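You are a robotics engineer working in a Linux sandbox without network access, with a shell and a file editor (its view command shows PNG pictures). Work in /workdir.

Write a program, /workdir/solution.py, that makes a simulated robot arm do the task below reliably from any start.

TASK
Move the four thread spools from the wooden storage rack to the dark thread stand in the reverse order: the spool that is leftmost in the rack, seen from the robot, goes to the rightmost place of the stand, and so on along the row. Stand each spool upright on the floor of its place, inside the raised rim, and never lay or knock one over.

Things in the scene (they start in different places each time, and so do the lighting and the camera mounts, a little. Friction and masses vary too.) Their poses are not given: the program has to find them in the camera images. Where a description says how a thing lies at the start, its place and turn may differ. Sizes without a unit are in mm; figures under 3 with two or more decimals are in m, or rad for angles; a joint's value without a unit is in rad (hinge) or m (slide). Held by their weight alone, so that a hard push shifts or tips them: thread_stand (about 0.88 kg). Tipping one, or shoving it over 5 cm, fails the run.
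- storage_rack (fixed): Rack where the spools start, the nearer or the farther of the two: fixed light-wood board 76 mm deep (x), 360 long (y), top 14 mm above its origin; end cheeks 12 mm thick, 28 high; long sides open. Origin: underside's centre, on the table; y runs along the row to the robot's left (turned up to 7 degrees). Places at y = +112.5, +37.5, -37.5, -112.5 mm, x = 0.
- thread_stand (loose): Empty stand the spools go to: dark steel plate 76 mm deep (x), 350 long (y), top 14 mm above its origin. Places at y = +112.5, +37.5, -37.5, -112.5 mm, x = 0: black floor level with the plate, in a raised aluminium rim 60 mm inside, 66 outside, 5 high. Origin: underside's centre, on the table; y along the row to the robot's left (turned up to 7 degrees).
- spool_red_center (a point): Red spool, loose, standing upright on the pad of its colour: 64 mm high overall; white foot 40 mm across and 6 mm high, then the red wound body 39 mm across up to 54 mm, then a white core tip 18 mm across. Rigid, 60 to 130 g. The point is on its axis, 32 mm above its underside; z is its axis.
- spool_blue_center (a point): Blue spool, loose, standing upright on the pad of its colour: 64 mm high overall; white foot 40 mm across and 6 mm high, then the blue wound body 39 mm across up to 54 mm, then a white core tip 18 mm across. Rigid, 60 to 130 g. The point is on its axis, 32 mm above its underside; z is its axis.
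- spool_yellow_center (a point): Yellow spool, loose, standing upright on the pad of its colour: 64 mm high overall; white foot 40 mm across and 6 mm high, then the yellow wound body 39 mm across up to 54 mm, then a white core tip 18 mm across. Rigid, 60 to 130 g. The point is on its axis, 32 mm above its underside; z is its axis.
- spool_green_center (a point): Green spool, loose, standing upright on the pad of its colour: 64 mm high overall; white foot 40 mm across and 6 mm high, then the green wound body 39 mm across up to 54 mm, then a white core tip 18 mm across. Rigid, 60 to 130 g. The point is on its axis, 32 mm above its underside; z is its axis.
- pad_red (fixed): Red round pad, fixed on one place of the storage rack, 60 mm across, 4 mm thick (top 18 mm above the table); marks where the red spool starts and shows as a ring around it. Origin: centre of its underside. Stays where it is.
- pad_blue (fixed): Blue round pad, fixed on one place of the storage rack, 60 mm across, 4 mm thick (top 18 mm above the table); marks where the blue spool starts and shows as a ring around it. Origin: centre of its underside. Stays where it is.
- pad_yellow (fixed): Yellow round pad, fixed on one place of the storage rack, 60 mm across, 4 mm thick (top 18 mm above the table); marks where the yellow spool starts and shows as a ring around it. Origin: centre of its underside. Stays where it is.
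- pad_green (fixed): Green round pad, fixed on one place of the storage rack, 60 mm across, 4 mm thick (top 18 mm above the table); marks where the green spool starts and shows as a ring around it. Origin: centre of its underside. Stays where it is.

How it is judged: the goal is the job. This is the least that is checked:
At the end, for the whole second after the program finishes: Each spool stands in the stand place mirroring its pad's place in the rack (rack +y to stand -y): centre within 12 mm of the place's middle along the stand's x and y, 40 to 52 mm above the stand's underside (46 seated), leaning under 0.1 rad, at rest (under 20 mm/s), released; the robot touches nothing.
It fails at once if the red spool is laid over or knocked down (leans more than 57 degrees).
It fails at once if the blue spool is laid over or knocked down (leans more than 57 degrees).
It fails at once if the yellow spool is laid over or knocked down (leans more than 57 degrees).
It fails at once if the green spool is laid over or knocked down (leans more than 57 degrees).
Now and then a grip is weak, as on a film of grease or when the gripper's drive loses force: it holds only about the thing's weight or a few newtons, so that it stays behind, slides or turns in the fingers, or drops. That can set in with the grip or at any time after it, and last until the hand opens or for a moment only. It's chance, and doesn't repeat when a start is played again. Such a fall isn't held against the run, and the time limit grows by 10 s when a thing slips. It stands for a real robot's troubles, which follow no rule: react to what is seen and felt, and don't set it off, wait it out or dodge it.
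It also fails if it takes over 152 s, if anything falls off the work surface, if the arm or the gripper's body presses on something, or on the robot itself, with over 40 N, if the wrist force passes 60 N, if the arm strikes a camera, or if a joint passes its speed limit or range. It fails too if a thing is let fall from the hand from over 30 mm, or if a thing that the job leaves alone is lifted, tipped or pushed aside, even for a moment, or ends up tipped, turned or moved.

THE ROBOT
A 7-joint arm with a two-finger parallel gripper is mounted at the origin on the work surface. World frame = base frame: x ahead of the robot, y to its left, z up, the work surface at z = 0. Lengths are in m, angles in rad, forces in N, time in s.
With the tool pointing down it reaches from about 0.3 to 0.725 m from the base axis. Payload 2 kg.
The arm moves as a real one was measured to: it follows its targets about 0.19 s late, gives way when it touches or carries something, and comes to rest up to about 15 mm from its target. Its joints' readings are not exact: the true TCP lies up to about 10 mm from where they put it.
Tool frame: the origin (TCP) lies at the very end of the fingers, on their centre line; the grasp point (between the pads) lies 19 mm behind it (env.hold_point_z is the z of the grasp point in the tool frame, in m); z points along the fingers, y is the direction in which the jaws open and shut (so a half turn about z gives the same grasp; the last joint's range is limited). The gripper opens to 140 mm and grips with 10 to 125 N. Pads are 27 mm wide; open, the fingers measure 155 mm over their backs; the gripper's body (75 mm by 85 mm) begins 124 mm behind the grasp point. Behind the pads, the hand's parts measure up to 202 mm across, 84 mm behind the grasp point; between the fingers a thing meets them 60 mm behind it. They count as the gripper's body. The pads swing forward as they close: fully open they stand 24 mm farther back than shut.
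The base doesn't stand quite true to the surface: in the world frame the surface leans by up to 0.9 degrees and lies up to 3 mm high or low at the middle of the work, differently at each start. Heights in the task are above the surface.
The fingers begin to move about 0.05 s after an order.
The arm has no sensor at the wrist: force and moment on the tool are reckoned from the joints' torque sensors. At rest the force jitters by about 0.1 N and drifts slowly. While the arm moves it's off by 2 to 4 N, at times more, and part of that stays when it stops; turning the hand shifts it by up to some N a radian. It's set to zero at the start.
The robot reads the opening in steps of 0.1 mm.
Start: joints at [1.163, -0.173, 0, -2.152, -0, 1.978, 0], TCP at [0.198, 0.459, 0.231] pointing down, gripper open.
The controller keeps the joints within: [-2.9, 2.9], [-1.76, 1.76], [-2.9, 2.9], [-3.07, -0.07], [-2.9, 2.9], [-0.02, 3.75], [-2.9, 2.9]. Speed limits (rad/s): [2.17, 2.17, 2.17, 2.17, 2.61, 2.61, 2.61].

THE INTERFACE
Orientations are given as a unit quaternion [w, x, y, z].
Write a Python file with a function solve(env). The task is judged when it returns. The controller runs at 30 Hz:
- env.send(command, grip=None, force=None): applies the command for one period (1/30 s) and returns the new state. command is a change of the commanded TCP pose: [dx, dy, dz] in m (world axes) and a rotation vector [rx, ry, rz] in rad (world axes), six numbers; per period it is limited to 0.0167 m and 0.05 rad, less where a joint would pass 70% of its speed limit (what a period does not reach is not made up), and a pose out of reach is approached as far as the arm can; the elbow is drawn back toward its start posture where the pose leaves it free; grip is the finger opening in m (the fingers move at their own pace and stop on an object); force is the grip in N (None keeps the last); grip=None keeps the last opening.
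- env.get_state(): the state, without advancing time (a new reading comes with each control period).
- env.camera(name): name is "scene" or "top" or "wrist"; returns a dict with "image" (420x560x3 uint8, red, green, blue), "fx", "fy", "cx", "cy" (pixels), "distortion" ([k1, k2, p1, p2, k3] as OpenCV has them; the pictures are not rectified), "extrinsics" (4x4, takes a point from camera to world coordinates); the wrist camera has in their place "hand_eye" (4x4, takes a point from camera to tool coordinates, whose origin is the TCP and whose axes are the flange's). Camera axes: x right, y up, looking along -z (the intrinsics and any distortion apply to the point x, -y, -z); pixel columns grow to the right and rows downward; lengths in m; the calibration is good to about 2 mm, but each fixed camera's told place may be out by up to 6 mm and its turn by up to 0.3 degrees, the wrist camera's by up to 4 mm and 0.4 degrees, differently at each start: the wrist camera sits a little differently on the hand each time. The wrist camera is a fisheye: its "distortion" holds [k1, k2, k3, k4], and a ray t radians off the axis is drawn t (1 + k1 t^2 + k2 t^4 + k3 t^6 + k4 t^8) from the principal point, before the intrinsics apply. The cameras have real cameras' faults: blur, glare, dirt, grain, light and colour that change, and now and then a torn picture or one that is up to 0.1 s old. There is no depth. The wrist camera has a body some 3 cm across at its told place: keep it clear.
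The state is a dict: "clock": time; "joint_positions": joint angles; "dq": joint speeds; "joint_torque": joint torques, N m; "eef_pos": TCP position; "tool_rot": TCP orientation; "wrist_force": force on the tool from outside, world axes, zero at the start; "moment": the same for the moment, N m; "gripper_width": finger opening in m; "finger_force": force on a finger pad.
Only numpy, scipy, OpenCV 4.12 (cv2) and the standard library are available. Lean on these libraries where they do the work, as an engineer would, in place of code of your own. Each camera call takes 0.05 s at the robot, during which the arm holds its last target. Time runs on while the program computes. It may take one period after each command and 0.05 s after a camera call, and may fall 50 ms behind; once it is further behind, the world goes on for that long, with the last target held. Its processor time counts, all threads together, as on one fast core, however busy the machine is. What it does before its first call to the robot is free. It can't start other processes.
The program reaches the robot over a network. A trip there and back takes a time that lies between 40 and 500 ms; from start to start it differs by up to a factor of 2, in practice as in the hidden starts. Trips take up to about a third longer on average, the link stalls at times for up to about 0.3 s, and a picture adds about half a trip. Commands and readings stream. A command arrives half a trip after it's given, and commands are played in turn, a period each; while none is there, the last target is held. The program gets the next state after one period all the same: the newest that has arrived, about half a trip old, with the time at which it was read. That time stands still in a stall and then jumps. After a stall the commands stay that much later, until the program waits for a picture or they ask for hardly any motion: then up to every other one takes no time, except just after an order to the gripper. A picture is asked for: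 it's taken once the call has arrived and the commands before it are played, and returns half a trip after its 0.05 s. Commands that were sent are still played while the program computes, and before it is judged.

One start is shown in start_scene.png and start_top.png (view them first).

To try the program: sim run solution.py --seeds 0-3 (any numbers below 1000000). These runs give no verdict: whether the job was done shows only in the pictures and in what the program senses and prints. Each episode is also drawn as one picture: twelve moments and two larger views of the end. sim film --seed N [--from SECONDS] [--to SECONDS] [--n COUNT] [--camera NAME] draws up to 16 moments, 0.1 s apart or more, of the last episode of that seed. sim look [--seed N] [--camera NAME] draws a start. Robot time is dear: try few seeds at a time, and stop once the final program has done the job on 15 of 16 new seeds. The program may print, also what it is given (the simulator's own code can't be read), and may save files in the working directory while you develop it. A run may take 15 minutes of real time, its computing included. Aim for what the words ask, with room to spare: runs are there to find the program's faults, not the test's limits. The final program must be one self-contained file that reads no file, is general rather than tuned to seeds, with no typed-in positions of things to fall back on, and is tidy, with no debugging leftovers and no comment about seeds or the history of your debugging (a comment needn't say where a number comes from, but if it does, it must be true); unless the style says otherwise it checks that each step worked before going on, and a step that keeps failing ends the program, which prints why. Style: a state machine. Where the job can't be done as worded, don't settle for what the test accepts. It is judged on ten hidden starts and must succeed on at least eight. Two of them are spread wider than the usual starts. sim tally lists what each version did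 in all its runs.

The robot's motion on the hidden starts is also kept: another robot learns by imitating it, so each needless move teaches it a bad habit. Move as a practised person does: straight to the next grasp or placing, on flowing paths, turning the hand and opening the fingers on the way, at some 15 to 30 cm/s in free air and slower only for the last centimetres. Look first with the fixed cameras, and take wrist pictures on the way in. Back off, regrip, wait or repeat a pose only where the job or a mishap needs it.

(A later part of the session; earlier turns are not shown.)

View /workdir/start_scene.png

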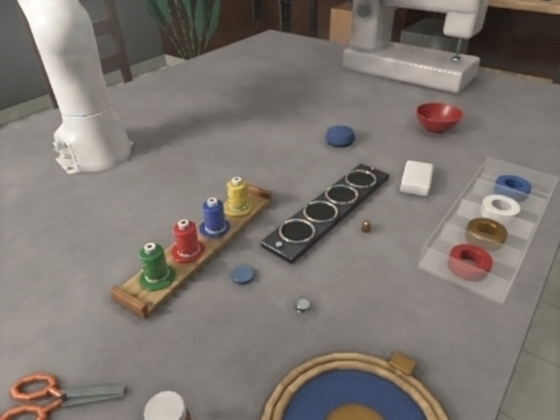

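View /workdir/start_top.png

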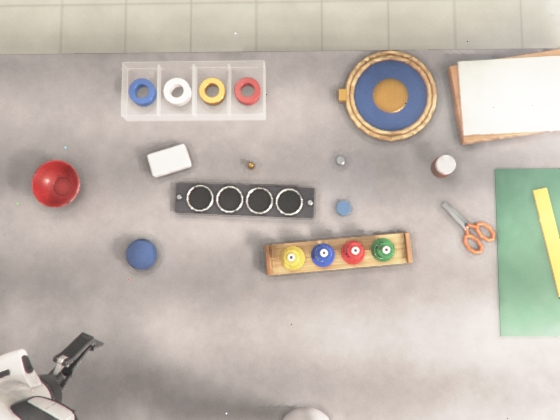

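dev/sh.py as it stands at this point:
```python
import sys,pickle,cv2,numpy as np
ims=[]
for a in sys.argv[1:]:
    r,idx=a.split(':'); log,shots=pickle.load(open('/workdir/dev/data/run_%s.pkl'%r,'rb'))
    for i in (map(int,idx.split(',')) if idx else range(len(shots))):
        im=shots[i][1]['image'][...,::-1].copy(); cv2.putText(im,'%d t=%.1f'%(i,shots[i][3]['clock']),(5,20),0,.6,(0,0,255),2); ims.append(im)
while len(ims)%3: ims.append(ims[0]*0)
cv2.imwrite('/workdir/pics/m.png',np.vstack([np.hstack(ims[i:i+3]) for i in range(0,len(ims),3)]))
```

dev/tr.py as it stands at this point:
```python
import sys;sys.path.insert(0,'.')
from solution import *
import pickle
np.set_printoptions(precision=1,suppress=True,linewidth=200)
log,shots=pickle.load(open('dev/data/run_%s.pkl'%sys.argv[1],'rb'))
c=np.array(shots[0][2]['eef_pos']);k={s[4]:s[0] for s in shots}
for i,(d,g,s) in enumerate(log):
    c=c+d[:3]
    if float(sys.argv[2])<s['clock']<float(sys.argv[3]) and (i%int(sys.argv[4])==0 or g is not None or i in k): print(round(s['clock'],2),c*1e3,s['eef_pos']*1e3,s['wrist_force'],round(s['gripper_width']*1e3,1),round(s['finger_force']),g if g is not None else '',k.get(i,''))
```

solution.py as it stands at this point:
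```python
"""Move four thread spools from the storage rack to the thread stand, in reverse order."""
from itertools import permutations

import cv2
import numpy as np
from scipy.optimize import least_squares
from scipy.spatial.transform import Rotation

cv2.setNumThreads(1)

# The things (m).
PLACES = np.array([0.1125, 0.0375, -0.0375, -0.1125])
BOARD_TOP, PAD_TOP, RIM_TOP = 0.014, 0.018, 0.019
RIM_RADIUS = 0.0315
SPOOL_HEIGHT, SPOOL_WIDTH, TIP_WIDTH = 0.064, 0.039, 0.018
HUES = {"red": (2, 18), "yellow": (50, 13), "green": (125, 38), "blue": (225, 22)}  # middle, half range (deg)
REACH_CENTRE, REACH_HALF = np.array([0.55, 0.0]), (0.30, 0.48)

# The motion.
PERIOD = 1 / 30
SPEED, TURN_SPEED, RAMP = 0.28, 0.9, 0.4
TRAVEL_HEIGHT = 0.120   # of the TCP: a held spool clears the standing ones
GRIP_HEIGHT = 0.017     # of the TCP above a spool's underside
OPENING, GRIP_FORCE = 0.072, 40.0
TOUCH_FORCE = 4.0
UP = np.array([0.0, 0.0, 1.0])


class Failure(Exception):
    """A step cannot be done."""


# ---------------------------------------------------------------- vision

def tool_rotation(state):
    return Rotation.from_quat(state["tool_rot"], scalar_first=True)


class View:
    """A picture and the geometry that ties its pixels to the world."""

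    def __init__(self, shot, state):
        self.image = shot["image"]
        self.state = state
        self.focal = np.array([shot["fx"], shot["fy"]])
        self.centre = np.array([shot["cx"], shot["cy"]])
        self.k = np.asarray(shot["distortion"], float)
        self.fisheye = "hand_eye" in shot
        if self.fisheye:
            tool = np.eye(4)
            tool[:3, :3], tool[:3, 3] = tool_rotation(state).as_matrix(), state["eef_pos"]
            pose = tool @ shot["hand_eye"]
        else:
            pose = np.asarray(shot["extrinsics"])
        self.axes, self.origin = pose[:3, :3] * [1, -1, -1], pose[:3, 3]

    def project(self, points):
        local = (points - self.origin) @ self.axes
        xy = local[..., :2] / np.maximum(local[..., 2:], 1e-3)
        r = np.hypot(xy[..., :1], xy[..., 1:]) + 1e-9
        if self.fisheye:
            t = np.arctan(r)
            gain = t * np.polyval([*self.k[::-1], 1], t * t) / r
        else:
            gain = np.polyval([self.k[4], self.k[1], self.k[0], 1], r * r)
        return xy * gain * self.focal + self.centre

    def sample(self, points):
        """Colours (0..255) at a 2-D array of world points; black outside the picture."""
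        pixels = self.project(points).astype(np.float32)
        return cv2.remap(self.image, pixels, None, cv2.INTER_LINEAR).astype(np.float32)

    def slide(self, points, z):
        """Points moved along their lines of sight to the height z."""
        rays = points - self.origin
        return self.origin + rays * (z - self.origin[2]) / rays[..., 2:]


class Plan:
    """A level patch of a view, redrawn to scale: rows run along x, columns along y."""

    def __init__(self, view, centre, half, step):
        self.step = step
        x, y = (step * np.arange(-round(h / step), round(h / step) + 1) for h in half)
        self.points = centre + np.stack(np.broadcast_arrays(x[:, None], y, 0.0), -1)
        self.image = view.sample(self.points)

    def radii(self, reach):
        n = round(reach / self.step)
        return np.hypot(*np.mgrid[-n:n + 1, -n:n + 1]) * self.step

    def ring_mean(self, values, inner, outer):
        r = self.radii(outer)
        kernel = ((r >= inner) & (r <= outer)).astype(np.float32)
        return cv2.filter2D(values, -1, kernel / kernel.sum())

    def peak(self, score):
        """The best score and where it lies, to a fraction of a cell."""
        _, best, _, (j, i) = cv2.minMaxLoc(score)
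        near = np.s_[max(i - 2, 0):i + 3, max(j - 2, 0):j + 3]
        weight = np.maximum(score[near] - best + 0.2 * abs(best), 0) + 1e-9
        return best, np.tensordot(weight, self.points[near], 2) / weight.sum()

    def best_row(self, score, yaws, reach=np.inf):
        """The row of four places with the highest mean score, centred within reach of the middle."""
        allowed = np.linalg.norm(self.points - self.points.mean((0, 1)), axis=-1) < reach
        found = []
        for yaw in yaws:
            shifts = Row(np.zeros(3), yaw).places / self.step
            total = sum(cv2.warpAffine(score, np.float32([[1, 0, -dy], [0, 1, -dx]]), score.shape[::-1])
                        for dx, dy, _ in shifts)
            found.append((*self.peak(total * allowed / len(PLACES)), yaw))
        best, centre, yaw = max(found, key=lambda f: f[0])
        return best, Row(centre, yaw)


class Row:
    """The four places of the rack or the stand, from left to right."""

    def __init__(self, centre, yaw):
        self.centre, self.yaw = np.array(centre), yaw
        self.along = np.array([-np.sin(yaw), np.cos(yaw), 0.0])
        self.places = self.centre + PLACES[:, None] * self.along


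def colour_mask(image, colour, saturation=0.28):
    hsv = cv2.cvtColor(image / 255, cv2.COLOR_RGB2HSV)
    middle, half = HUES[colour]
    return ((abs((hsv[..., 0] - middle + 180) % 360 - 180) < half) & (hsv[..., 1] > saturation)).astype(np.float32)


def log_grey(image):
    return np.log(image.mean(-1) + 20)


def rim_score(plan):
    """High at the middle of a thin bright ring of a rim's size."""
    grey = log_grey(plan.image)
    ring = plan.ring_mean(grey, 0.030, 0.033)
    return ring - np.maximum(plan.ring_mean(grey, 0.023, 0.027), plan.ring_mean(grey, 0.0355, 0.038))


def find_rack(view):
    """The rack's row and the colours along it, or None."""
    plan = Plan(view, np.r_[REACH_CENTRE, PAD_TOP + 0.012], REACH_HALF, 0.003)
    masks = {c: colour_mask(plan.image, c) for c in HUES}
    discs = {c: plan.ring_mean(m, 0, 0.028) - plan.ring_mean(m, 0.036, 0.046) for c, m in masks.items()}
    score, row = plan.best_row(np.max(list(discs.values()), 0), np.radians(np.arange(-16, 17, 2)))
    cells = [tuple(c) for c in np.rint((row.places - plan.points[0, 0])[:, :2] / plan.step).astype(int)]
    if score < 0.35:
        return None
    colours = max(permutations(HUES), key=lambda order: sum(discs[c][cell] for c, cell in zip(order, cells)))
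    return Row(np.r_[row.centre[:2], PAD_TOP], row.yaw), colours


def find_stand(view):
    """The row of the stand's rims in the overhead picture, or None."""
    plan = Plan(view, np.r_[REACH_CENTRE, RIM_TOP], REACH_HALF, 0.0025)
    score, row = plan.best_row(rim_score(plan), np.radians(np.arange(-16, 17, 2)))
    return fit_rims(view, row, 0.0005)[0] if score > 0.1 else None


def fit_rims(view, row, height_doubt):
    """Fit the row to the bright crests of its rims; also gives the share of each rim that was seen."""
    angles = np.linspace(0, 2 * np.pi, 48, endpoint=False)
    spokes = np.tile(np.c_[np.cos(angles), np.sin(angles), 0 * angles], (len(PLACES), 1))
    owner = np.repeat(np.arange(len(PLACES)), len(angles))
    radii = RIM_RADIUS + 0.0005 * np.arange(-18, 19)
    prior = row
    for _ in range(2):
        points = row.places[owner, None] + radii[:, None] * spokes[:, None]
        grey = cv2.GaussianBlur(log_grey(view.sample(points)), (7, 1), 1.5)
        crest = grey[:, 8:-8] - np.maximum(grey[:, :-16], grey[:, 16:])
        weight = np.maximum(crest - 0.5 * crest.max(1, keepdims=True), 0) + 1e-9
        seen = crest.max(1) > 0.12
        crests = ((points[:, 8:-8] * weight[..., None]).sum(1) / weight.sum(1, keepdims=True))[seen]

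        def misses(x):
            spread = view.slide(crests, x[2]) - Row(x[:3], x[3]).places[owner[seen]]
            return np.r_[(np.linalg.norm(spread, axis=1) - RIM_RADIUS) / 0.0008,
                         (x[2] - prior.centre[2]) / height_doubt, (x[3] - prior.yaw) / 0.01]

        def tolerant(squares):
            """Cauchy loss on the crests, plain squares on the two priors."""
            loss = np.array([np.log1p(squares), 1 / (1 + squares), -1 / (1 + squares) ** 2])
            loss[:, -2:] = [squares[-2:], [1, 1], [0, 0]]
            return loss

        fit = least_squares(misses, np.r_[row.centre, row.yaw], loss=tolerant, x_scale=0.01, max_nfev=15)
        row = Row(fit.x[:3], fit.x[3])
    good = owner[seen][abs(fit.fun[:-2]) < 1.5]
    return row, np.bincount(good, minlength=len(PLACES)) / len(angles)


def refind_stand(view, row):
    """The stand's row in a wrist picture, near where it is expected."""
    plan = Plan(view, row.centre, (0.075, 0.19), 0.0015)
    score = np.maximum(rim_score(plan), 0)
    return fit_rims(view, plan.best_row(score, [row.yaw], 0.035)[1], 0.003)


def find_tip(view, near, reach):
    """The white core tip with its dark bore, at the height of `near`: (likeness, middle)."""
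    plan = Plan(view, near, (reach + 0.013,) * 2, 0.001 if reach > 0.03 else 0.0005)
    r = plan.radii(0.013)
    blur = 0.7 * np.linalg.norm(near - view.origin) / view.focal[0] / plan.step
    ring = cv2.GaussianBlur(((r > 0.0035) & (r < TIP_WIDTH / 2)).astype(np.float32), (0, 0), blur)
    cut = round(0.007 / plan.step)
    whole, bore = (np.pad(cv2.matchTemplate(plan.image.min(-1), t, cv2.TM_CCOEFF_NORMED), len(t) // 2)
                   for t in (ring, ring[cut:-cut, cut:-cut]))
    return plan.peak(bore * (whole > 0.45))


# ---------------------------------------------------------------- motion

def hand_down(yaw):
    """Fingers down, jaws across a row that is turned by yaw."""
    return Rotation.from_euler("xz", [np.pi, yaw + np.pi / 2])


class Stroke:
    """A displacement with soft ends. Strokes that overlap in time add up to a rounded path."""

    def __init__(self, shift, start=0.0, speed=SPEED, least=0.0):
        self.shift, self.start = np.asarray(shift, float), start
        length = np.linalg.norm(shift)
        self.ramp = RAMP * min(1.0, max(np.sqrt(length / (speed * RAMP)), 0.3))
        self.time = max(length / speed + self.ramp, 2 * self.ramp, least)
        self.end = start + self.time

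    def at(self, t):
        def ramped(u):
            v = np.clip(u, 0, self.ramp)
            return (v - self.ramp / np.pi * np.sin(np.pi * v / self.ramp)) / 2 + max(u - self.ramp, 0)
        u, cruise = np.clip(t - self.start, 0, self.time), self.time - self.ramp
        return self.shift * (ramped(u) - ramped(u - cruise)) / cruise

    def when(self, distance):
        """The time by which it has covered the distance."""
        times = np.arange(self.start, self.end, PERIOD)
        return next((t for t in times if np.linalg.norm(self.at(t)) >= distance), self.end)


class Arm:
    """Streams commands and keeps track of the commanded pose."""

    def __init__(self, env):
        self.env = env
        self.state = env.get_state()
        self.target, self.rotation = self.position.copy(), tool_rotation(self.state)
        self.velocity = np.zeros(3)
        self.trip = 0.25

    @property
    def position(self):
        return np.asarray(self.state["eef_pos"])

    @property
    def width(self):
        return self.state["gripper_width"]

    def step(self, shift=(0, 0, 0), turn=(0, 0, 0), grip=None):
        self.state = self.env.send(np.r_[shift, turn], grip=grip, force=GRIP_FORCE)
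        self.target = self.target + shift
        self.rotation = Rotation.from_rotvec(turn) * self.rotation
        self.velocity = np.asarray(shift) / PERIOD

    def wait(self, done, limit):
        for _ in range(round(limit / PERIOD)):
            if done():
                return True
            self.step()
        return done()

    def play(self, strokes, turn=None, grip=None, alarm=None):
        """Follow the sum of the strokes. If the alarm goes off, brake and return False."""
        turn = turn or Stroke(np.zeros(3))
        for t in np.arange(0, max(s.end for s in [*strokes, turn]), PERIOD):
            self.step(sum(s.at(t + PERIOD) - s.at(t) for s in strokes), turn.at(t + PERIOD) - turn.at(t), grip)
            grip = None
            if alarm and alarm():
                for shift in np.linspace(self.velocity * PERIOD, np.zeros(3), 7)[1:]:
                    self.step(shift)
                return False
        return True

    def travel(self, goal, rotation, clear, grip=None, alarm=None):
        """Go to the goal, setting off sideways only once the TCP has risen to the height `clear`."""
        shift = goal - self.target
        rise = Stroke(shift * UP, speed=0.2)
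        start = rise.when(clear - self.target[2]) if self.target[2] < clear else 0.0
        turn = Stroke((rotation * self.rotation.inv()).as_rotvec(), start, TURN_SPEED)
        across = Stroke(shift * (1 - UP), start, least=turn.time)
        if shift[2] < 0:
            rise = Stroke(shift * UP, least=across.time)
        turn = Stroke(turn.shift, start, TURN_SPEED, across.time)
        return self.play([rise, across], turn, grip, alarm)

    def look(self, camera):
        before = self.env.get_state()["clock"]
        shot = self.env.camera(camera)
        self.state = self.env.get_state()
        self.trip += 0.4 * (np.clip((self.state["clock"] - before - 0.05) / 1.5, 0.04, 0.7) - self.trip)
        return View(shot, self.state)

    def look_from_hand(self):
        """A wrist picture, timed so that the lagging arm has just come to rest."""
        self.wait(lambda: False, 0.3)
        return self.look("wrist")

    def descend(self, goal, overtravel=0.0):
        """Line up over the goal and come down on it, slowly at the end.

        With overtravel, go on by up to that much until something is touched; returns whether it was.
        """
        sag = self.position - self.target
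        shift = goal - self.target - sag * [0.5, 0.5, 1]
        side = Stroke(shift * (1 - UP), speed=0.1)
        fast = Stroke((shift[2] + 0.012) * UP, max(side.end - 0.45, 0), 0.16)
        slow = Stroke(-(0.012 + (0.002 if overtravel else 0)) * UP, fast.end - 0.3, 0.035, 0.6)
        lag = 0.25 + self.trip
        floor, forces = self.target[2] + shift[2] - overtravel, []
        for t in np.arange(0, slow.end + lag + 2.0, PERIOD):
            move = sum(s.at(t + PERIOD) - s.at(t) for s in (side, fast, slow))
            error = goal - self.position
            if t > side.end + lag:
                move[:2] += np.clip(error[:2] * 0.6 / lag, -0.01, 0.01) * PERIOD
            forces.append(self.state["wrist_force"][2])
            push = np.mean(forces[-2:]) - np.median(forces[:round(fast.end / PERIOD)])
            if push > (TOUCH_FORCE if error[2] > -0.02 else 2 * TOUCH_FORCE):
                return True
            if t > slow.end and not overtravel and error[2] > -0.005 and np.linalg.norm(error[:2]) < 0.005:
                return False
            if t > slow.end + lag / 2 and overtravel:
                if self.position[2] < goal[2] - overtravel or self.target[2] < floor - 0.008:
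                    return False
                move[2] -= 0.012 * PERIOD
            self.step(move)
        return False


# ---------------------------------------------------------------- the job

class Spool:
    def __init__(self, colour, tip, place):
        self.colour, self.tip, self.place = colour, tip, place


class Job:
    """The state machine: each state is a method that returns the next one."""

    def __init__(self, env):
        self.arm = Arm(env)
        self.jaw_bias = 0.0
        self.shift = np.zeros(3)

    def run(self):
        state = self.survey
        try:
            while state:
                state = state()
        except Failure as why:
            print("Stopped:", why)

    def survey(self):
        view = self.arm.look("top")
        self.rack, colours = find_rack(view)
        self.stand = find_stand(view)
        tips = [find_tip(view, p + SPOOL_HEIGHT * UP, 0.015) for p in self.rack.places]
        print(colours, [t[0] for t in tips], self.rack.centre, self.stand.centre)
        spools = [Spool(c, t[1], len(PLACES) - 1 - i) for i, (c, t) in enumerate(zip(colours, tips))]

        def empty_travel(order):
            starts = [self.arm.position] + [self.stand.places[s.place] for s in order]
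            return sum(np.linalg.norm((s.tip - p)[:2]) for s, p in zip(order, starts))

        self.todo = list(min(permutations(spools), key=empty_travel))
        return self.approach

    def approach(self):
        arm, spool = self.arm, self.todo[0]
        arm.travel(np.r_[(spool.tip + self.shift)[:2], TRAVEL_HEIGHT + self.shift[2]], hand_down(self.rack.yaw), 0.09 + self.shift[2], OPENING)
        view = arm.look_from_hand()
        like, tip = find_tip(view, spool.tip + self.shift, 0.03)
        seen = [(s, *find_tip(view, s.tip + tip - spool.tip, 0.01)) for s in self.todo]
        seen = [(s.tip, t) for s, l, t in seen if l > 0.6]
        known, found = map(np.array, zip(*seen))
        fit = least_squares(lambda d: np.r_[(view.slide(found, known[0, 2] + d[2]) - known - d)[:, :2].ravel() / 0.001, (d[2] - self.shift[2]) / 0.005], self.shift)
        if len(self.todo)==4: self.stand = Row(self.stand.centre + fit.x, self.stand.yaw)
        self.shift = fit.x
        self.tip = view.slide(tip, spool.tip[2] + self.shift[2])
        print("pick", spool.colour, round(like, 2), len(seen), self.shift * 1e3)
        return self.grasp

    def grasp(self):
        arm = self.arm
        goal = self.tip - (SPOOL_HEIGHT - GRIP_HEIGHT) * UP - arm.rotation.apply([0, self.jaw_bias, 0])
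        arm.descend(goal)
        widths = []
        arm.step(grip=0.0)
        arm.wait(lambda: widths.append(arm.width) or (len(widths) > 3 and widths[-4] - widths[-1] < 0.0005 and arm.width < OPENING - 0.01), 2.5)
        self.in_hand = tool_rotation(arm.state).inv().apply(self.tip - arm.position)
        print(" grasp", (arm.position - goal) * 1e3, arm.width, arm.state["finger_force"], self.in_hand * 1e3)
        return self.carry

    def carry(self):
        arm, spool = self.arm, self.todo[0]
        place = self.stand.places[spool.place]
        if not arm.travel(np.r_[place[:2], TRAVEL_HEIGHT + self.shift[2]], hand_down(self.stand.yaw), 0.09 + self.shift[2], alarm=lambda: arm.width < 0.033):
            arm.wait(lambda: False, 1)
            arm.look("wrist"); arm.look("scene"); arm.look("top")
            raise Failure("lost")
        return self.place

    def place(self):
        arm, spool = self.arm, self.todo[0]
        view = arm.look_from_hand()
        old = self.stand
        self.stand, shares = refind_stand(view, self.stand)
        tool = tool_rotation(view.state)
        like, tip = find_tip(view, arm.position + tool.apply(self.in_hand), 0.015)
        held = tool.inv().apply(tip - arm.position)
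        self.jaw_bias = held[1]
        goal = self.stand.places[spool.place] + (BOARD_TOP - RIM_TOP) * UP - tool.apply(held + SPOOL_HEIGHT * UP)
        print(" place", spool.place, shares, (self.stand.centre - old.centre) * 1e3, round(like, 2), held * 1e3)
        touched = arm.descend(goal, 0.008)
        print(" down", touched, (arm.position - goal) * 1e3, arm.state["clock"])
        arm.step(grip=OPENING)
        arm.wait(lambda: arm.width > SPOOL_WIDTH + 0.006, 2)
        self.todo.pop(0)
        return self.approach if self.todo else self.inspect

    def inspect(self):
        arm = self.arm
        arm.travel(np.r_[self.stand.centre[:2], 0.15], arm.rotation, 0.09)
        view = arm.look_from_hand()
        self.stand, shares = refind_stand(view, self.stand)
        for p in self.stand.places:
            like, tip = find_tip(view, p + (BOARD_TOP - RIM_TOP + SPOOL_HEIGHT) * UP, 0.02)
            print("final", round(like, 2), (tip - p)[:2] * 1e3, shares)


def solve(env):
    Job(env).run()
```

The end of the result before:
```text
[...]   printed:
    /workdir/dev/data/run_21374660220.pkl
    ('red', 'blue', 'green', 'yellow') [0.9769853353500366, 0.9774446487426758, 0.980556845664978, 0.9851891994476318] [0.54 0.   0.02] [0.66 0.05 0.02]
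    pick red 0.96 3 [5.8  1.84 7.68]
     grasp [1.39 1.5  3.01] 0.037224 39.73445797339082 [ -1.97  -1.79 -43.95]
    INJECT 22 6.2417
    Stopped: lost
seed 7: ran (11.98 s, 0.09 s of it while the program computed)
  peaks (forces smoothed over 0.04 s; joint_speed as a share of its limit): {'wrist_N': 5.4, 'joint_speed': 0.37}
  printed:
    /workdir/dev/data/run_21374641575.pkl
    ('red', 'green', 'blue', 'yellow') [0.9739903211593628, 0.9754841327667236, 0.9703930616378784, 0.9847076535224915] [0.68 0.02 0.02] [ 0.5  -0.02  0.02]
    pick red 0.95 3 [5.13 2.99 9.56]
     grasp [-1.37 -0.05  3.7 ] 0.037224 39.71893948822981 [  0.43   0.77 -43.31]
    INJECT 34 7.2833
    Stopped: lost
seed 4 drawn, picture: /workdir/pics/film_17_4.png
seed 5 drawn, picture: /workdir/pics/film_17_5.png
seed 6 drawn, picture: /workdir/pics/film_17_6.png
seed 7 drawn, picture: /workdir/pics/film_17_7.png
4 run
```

```bash
cd /workdir; python3 dev/sh.py 21374690545:4,5,6 21374743040:2,3,4 21374660220:2,3,4 21374641575:2,3,4; python3 dev/tr.py 21374641575 6.5 9.5 2
```

View /workdir/pics/m.png

```text
6.52 [702.9 129.6  87.6] [697.1 130.1  47.7] [-1.6  0.5  4.3] 37.2 40  
6.61 [702.9 129.6 100.7] [697.2 130.1  47.7] [-1.6  0.5  4.4] 37.2 40  
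6.68 [702.6 129.2 112.4] [697.2 130.1  47.8] [-1.   0.6  2.9] 37.2 40  
6.73 [701.  127.  121.3] [697.4 130.1  47.9] [-0.6  0.7  1. ] 37.2 40  
6.8 [696.8 121.4 126.7] [697.8 130.1  48.2] [-0.7  0.5 -0.4] 37.2 40  
6.87 [689.8 112.  129.1] [699.5 130.3  50. ] [-0.4  0.7 -1.1] 37.2 40  
6.92 [680.3  99.3 129.6] [701.8 130.6  53.8] [-0.3  0.2 -1.5] 37.2 40  
6.99 [669.3  84.7 129.6] [703.6 130.9  61.4] [-0.6 -0.4 -1.5] 37.2 40  
7.06 [658.2  69.8 129.6] [704.9 131.3  72.3] [-0.5 -0.2 -1.8] 37.2 40  
7.13 [647.   54.8 129.6] [705.9 131.6  87.2] [ 0.1  0.4 -0.5] 37.2 40  
7.22 [635.8  39.9 129.6] [706.  130.6 103.5] [0.2 2.  1. ] 37.2 40  
7.28 [624.6  24.9 129.6] [705.2 127.6 114.2] [0.1 1.7 0.8] 37.2 40  
7.31 [619.   17.5 129.6] [704.9 125.8 117.5] [0.6 2.5 1.6] 37.2 40 0.046 
7.34 [613.4  10.  129.6] [704.1 122.6 121. ] [1.  2.6 1.3] 37.2 40  
7.41 [602.3  -5.  129.6] [699.3 113.5 124.9] [0.3 3.2 1.8] 37.2 40  
7.44 [596.7 -12.4 129.6] [695.3 107.5 125.6] [1.  3.  0.6] 37.2 40 0.0 
7.48 [591.1 -19.9 129.6] [689.7  99.  125.6] [0.1 2.6 0.2] 37.2 40  
7.55 [579.9 -34.9 129.6] [680.3  83.7 124.8] [-0.1  0.9 -0.3] 37.2 40  
7.61 [568.7 -49.8 129.6] [671.6  69.3 123.7] [ 0.7  1.2 -0.1] 37.2 40  
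7.66 [557.6 -64.8 129.6] [663.8  56.6 122.9] [ 1.2  1.1 -0.5] 37.2 40  
7.72 [546.4 -79.7 129.6] [652.9  39.7 122.3] [-0.4  1.1  0.5] 45.7 0  
7.81 [535.3 -94.5 129.6] [638.7  19.3 122.9] [0.8 1.2 0.9] 43.7 0  
7.86 [ 525.4 -107.8  129.6] [629.9   7.6 123.5] [0.6 0.7 0.3] 32.0 0  
7.95 [ 518.3 -117.3  129.6] [613.3 -13.4 124.7] [-0.7  0.8  0.1] 9.0 0  
8.02 [ 514.3 -122.5  129.6] [601.  -28.3 125.3] [0.3 0.5 0.2] 0.1 0  
8.08 [ 513.5 -123.6  129.6] [588.7 -43.3 125.7] [ 0.3  0.8 -0.6] 0.0 0  
8.13 [ 513.5 -123.6  129.6] [579.5 -54.5 125.8] [-1.1  0.2 -0.6] 0.0 0  
8.2 [ 513.5 -123.6  129.6] [567.2 -69.6 125.8] [-0.9 -0.7 -1.1] 0.0 0  
8.27 [ 513.5 -123.6  129.6] [555.1 -84.6 125.7] [-0.3 -0.7 -1.3] 0.0 0  
8.32 [ 513.5 -123.6  129.6] [546.2 -95.5 125.7] [-1.3 -1.5  0.2] 0.0 0  
8.39 [ 513.5 -123.6  129.6] [ 534.1 -110.   125.7] [-0.8 -1.1 -0.1] 0.0 0  
8.46 [ 513.5 -123.6  129.6] [ 525.3 -119.5  126. ] [-1.  -1.8 -0.2] 0.0 0  
8.53 [ 513.5 -123.6  129.6] [ 518.8 -125.2  126.4] [-0.7 -2.2  0.7] 0.0 0  
8.6 [ 513.5 -123.6  129.6] [ 515.8 -126.3  126.9] [-0.5 -1.9  0.9] 0.0 0  
8.65 [ 513.5 -123.6  129.6] [ 514.8 -125.8  127.1] [-0.5 -1.4  0.6] 0.0 0  
8.68 [ 513.5 -123.6  129.6] [ 514.5 -125.2  127.1] [-0.5 -1.2  0.6] 0.0 0  
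8.77 [ 513.5 -123.6  129.6] [ 514.4 -123.   127. ] [-0.2 -1.3  0.6] 0.0 0  
8.88 [ 513.5 -123.6  129.6] [ 514.7 -120.9  126.5] [ 0.  -0.8 -0.1] 0.0 0  
8.95 [ 513.5 -123.6  129.6] [ 514.8 -120.1  126.3] [-0.1 -0.7 -0.1] 0.0 0  
9.02 [ 513.5 -123.6  129.6] [ 514.8 -119.9  126.3] [-0.1 -0.4  0. ] 0.0 0  
9.08 [ 513.5 -123.6  129.6] [ 514.9 -119.9  126.3] [-0.1 -0.4 -0. ] 0.0 0
```

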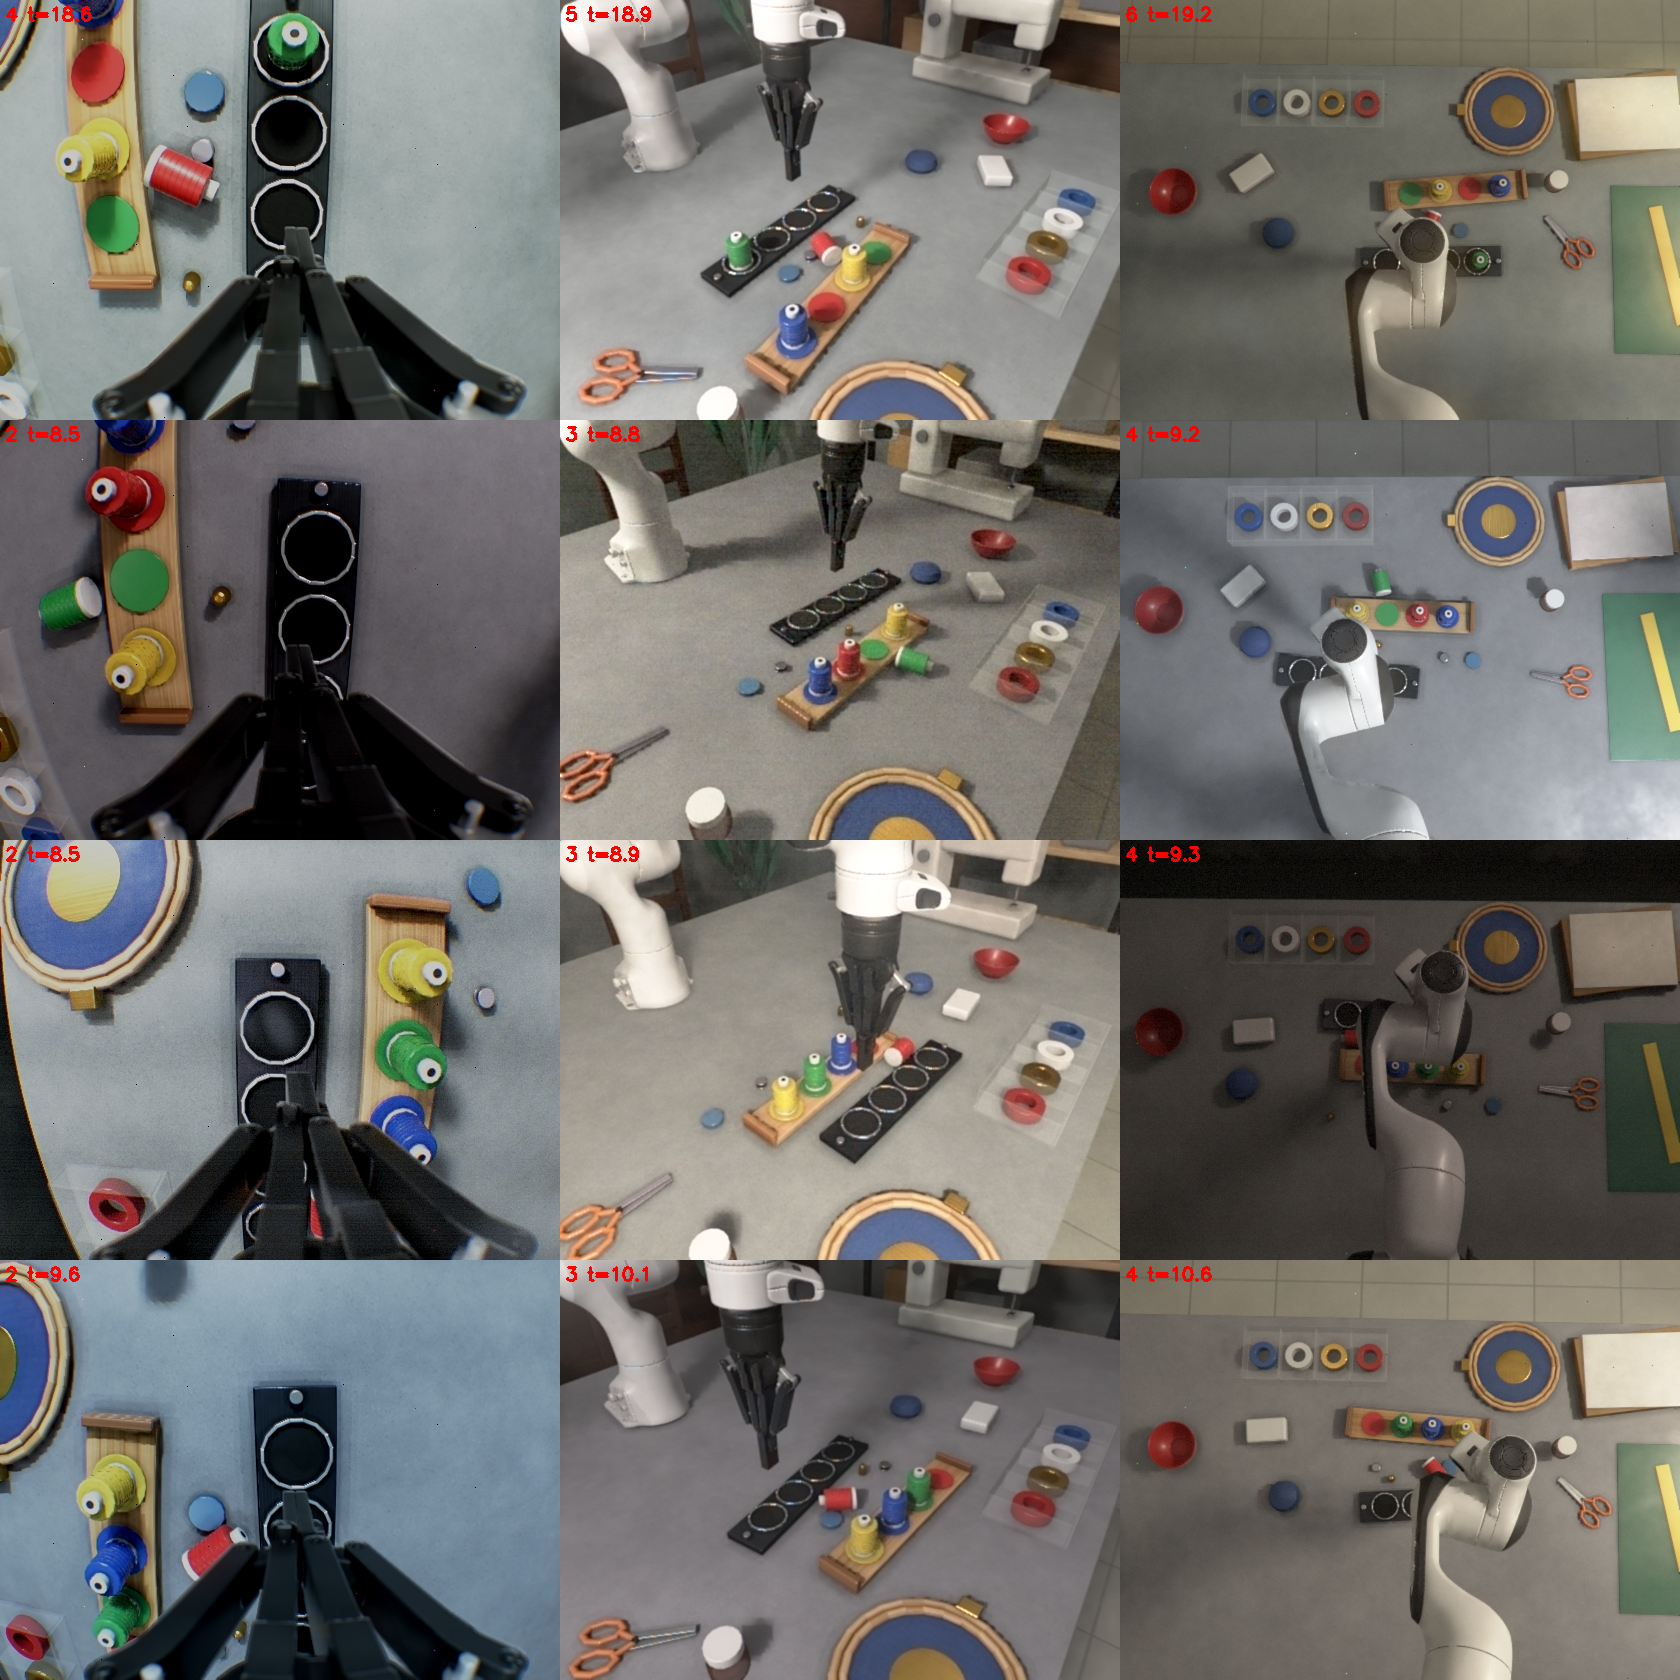

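```bash
cd /workdir; cp solution.py dev/v1.py; python3 - <<'E'
s=open('solution.py').read()
head=s[:s.index("# ---------------------------------------------------------------- motion")]
head=head.replace("from scipy.optimize import least_squares","from scipy.optimize import least_squares, minimize")
head=head.replace('''HUES = {''','''SPOOL_PARTS = [(0.0, 0.006, 0.020), (0.006, 0.054, 0.0195), (0.054, 0.064, 0.009)]  # from, to, radius
HUES = {''')
head=head.replace('''def colour_mask(image, colour, saturation=0.28):
    hsv = cv2.cvtColor(image / 255, cv2.COLOR_RGB2HSV)
    middle, half = HUES[colour]
    return ((abs((hsv[..., 0] - middle + 180) % 360 - 180) < half) & (hsv[..., 1] > saturation)).astype(np.float32)
''','''def colour_mask(image, colour, saturation=0.28):
    hsv = cv2.cvtColor(image / 255, cv2.COLOR_RGB2HSV)
    middle, half = HUES[colour]
    alike = abs((hsv[..., 0] - middle + 180) % 360 - 180) < half
    return (alike & (hsv[..., 1] > saturation) & (hsv[..., 2] > 0.06)).astype(np.float32)
''')
head=head.replace('''def find_tip(view, near, reach):
    """The white core tip with its dark bore, at the height of `near`: (likeness, middle)."""
    plan = Plan(view, near, (reach + 0.013,) * 2, 0.001 if reach > 0.03 else 0.0005)''','''def find_tip(view, colour, near, reach):
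    """The middle of a spool's white tip (with its dark bore) at the height of `near`, or None."""
    plan = Plan(view, near, (reach + 0.013,) * 2, 0.001 if reach > 0.02 else 0.0005)''')
head=head.replace('''    return plan.peak(bore * (whole > 0.45))''','''    thread = plan.ring_mean(colour_mask(plan.image, colour, 0.12), 0.011, 0.017)
    likeness, tip = plan.peak(bore * (whole > 0.45) * (thread > 0.3))
    return tip if likeness > 0.7 else None


def unit(heading, elevation):
    return np.array([np.cos(heading) * np.cos(elevation), np.sin(heading) * np.cos(elevation), np.sin(elevation)])


class Outline:
    """Scores poses of a spool by how well its coloured and white parts cover a patch of a view."""

    ANGLES = np.linspace(0, 2 * np.pi, 20, endpoint=False)
    CIRCLE = np.c_[np.cos(ANGLES), np.sin(ANGLES)]

    def __init__(self, view, colour, centre, fixtures=None):
        self.view, self.plan = view, Plan(view, centre, (0.075, 0.075), 0.001)
        image = cv2.GaussianBlur(self.plan.image, (0, 0), 0.7)
        mask = colour_mask(image, colour, 0.2)
        saturation = 1 - image.min(-1) / (image.max(-1) + 1)
        core = saturation[(mask > 0) & (self.plan.radii(0.075) < 0.03)]
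        mask *= saturation > 0.6 * (np.percentile(core, 70) if core.size else 1)
        self.thread = 2 * mask - 1
        if fixtures:
            self.thread[(mask > 0) & fixtures(self.plan)] = 0
        pale = image.min(-1)
        ground = np.percentile(pale, 65) + 5
        self.white = np.where(mask > 0, -1, np.clip((pale - ground) / (0.2 * ground) - 0.3, -0.5, 1)).astype(np.float32)

    def score(self, middle, axis):
        """Near 1 for a spool that is seen whole with its middle and its axis (foot to tip) as given."""
        side = np.cross(axis, [0.6, 0.48, 0.64])
        side /= np.linalg.norm(side)
        circle = self.CIRCLE @ np.array([side, np.cross(axis, side)])
        foot = middle - SPOOL_HEIGHT / 2 * axis
        points = np.array([[foot + h * axis + radius * circle for h in ends] for *ends, radius in SPOOL_PARTS])
        corner = self.plan.points[0, 0]
        cells = (self.view.slide(points.reshape(3, -1, 3), corner[2]) - corner)[..., 1::-1] / self.plan.step
        labels = np.zeros(self.thread.shape, np.uint8)
        for part in (0, 1, 2) if axis @ (self.view.origin - middle) > 0 else (2, 1, 0):
            hull = cv2.convexHull(np.clip(cells[part] * 16, -1e5, 1e5).astype(np.int32))
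            cv2.fillConvexPoly(labels, hull, 1 if part == 1 else 2, shift=4)
        return (self.thread[labels == 1].sum() + self.white[labels == 2].sum()) / 2200


def climb(score, start, steps, tries=200):
    """Nelder-Mead search for the highest score; returns (score, parameters)."""
    simplex = np.vstack([start, start + np.diag(steps)])
    fit = minimize(lambda x: -score(x), start, method="Nelder-Mead",
                   options={"initial_simplex": simplex, "maxfev": tries, "xatol": 2e-4, "fatol": 2e-3})
    return -fit.fun, fit.x''')
open('dev/vis.py','w').write(head)
E
cat > dev/t3.py <<'E'
import sys;sys.path.insert(0,'dev')
from vis import *
import pickle,glob,time
np.set_printoptions(precision=1,suppress=True,linewidth=200)
def draw(o,m,a):
    im=o.plan.image.astype(np.uint8)[...,::-1].copy()
    side=np.cross(a,[.6,.48,.64]);side/=np.linalg.norm(side);c=o.CIRCLE@np.array([side,np.cross(a,side)])
    im=cv2.resize(im,None,fx=2,fy=2)
    for h0,h1,r in SPOOL_PARTS:
        P=np.vstack([m+(h-.032)*a+r*c for h in(h0,h1)]);k=o.plan.points[0,0]
        cv2.polylines(im,[cv2.convexHull(((o.view.slide(P,k[2])-k)[:,1::-1]*2000+1).astype(np.int32))],True,(255,0,255),1)
    e=np.dstack([(o.white+1)*127,(o.thread+1)*127,(o.thread+1)*127]).astype(np.uint8)
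    return np.hstack([im,cv2.resize(e,None,fx=2,fy=2)])
if __name__=='__main__':
  ims=[]
  for f in sorted(glob.glob('dev/data/run_*')):
    log,shots=pickle.load(open(f,'rb'))
    for n,c,a,b,k in shots:
        if n=='wrist' and .03<b['gripper_width']<.045:
            v=View(c,b);R=tool_rotation(b);p=b['eef_pos']
            for col in HUES:
                tip=find_tip(v,col,p+R.apply([0,0,-.043]),.015)
                if tip is not None: break
            else: print('no tip');continue
            t=time.time();h=R.inv().apply(tip-p);M=R.as_matrix()
            o=Outline(v,col,p+R.apply([0,0,-.011]))
            def pose(x):
                a=M@[np.sin(x[1]),0,-np.cos(x[1])]; return v.slide(tip,tip[2]+x[0])-.032*a,a
            sc,x=climb(lambda x:o.score(*pose(x)),np.zeros(2),[-.008,.15]); m,a=pose(x)
            print(col,round(sc,2),h*1e3,'dz',round(x[0]*1e3,1),'slant',round(np.degrees(x[1]),1),'foot err',(R.inv().apply(m-.032*a-p)-h-[0,0,.064])*1e3,round(time.time()-t,3)); ims.append(draw(o,m,a))
  ims=ims[:12];cv2.imwrite('pics/m.png',np.vstack([np.hstack(ims[i:i+3]) for i in range(0,12,3)]))
E
python3 dev/t3.py
```

View /workdir/pics/m.png

```text
blue 0.66 [ -3.7  -0.3 -43. ] dz 0.7 slant -0.5 foot err [ 0.2  0.  -0.7] 0.042
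yellow 0.64 [  0.4  -0.3 -43. ] dz -15.1 slant 2.5 foot err [ 4.3 -0.9 15. ] 0.034
green 0.69 [ -0.2  -0.2 -43. ] dz -2.8 slant 0.1 foot err [ 1.2 -0.2  2.9] 0.04
red 0.68 [ -0.2  -0.2 -43. ] dz -8.7 slant 0.5 foot err [ 3.5 -0.5  8.7] 0.035
red 0.76 [ -4.8  -0.8 -43. ] dz -3.9 slant -1.7 foot err [ 3.6 -0.3  3.8] 0.036
green 0.77 [  0.4  -0.7 -43. ] dz -2.2 slant -1.3 foot err [ 2.5 -0.1  2.2] 0.034
blue 0.71 [  4.3  -0.8 -43.1] dz -2.8 slant -1.5 foot err [ 3.  -0.2  2.8] 0.028
yellow 0.73 [ -0.3  -0.6 -43. ] dz -8.9 slant -0.1 foot err [ 4.3 -0.6  9. ] 0.034
red 0.6 [ -5.3   2.9 -43.1] dz -7.7 slant 1.3 foot err [ 2.  -0.3  7.7] 0.034
green 0.54 [ -1.8   2.9 -43. ] dz -11.0 slant -0.9 foot err [ 6.  -0.5 10.9] 0.044
yellow 0.57 [ -2.5   2.9 -43.1] dz -13.1 slant 0.9 foot err [ 5.  -0.6 13. ] 0.028
blue 0.61 [ -4.4   2.9 -43.1] dz -16.1 slant 1.5 foot err [ 5.5 -0.7 16.1] 0.029
green 0.7 [ -6.    0.1 -43.1] dz 0.8 slant -0.2 foot err [-0.1  0.  -0.8] 0.033
```

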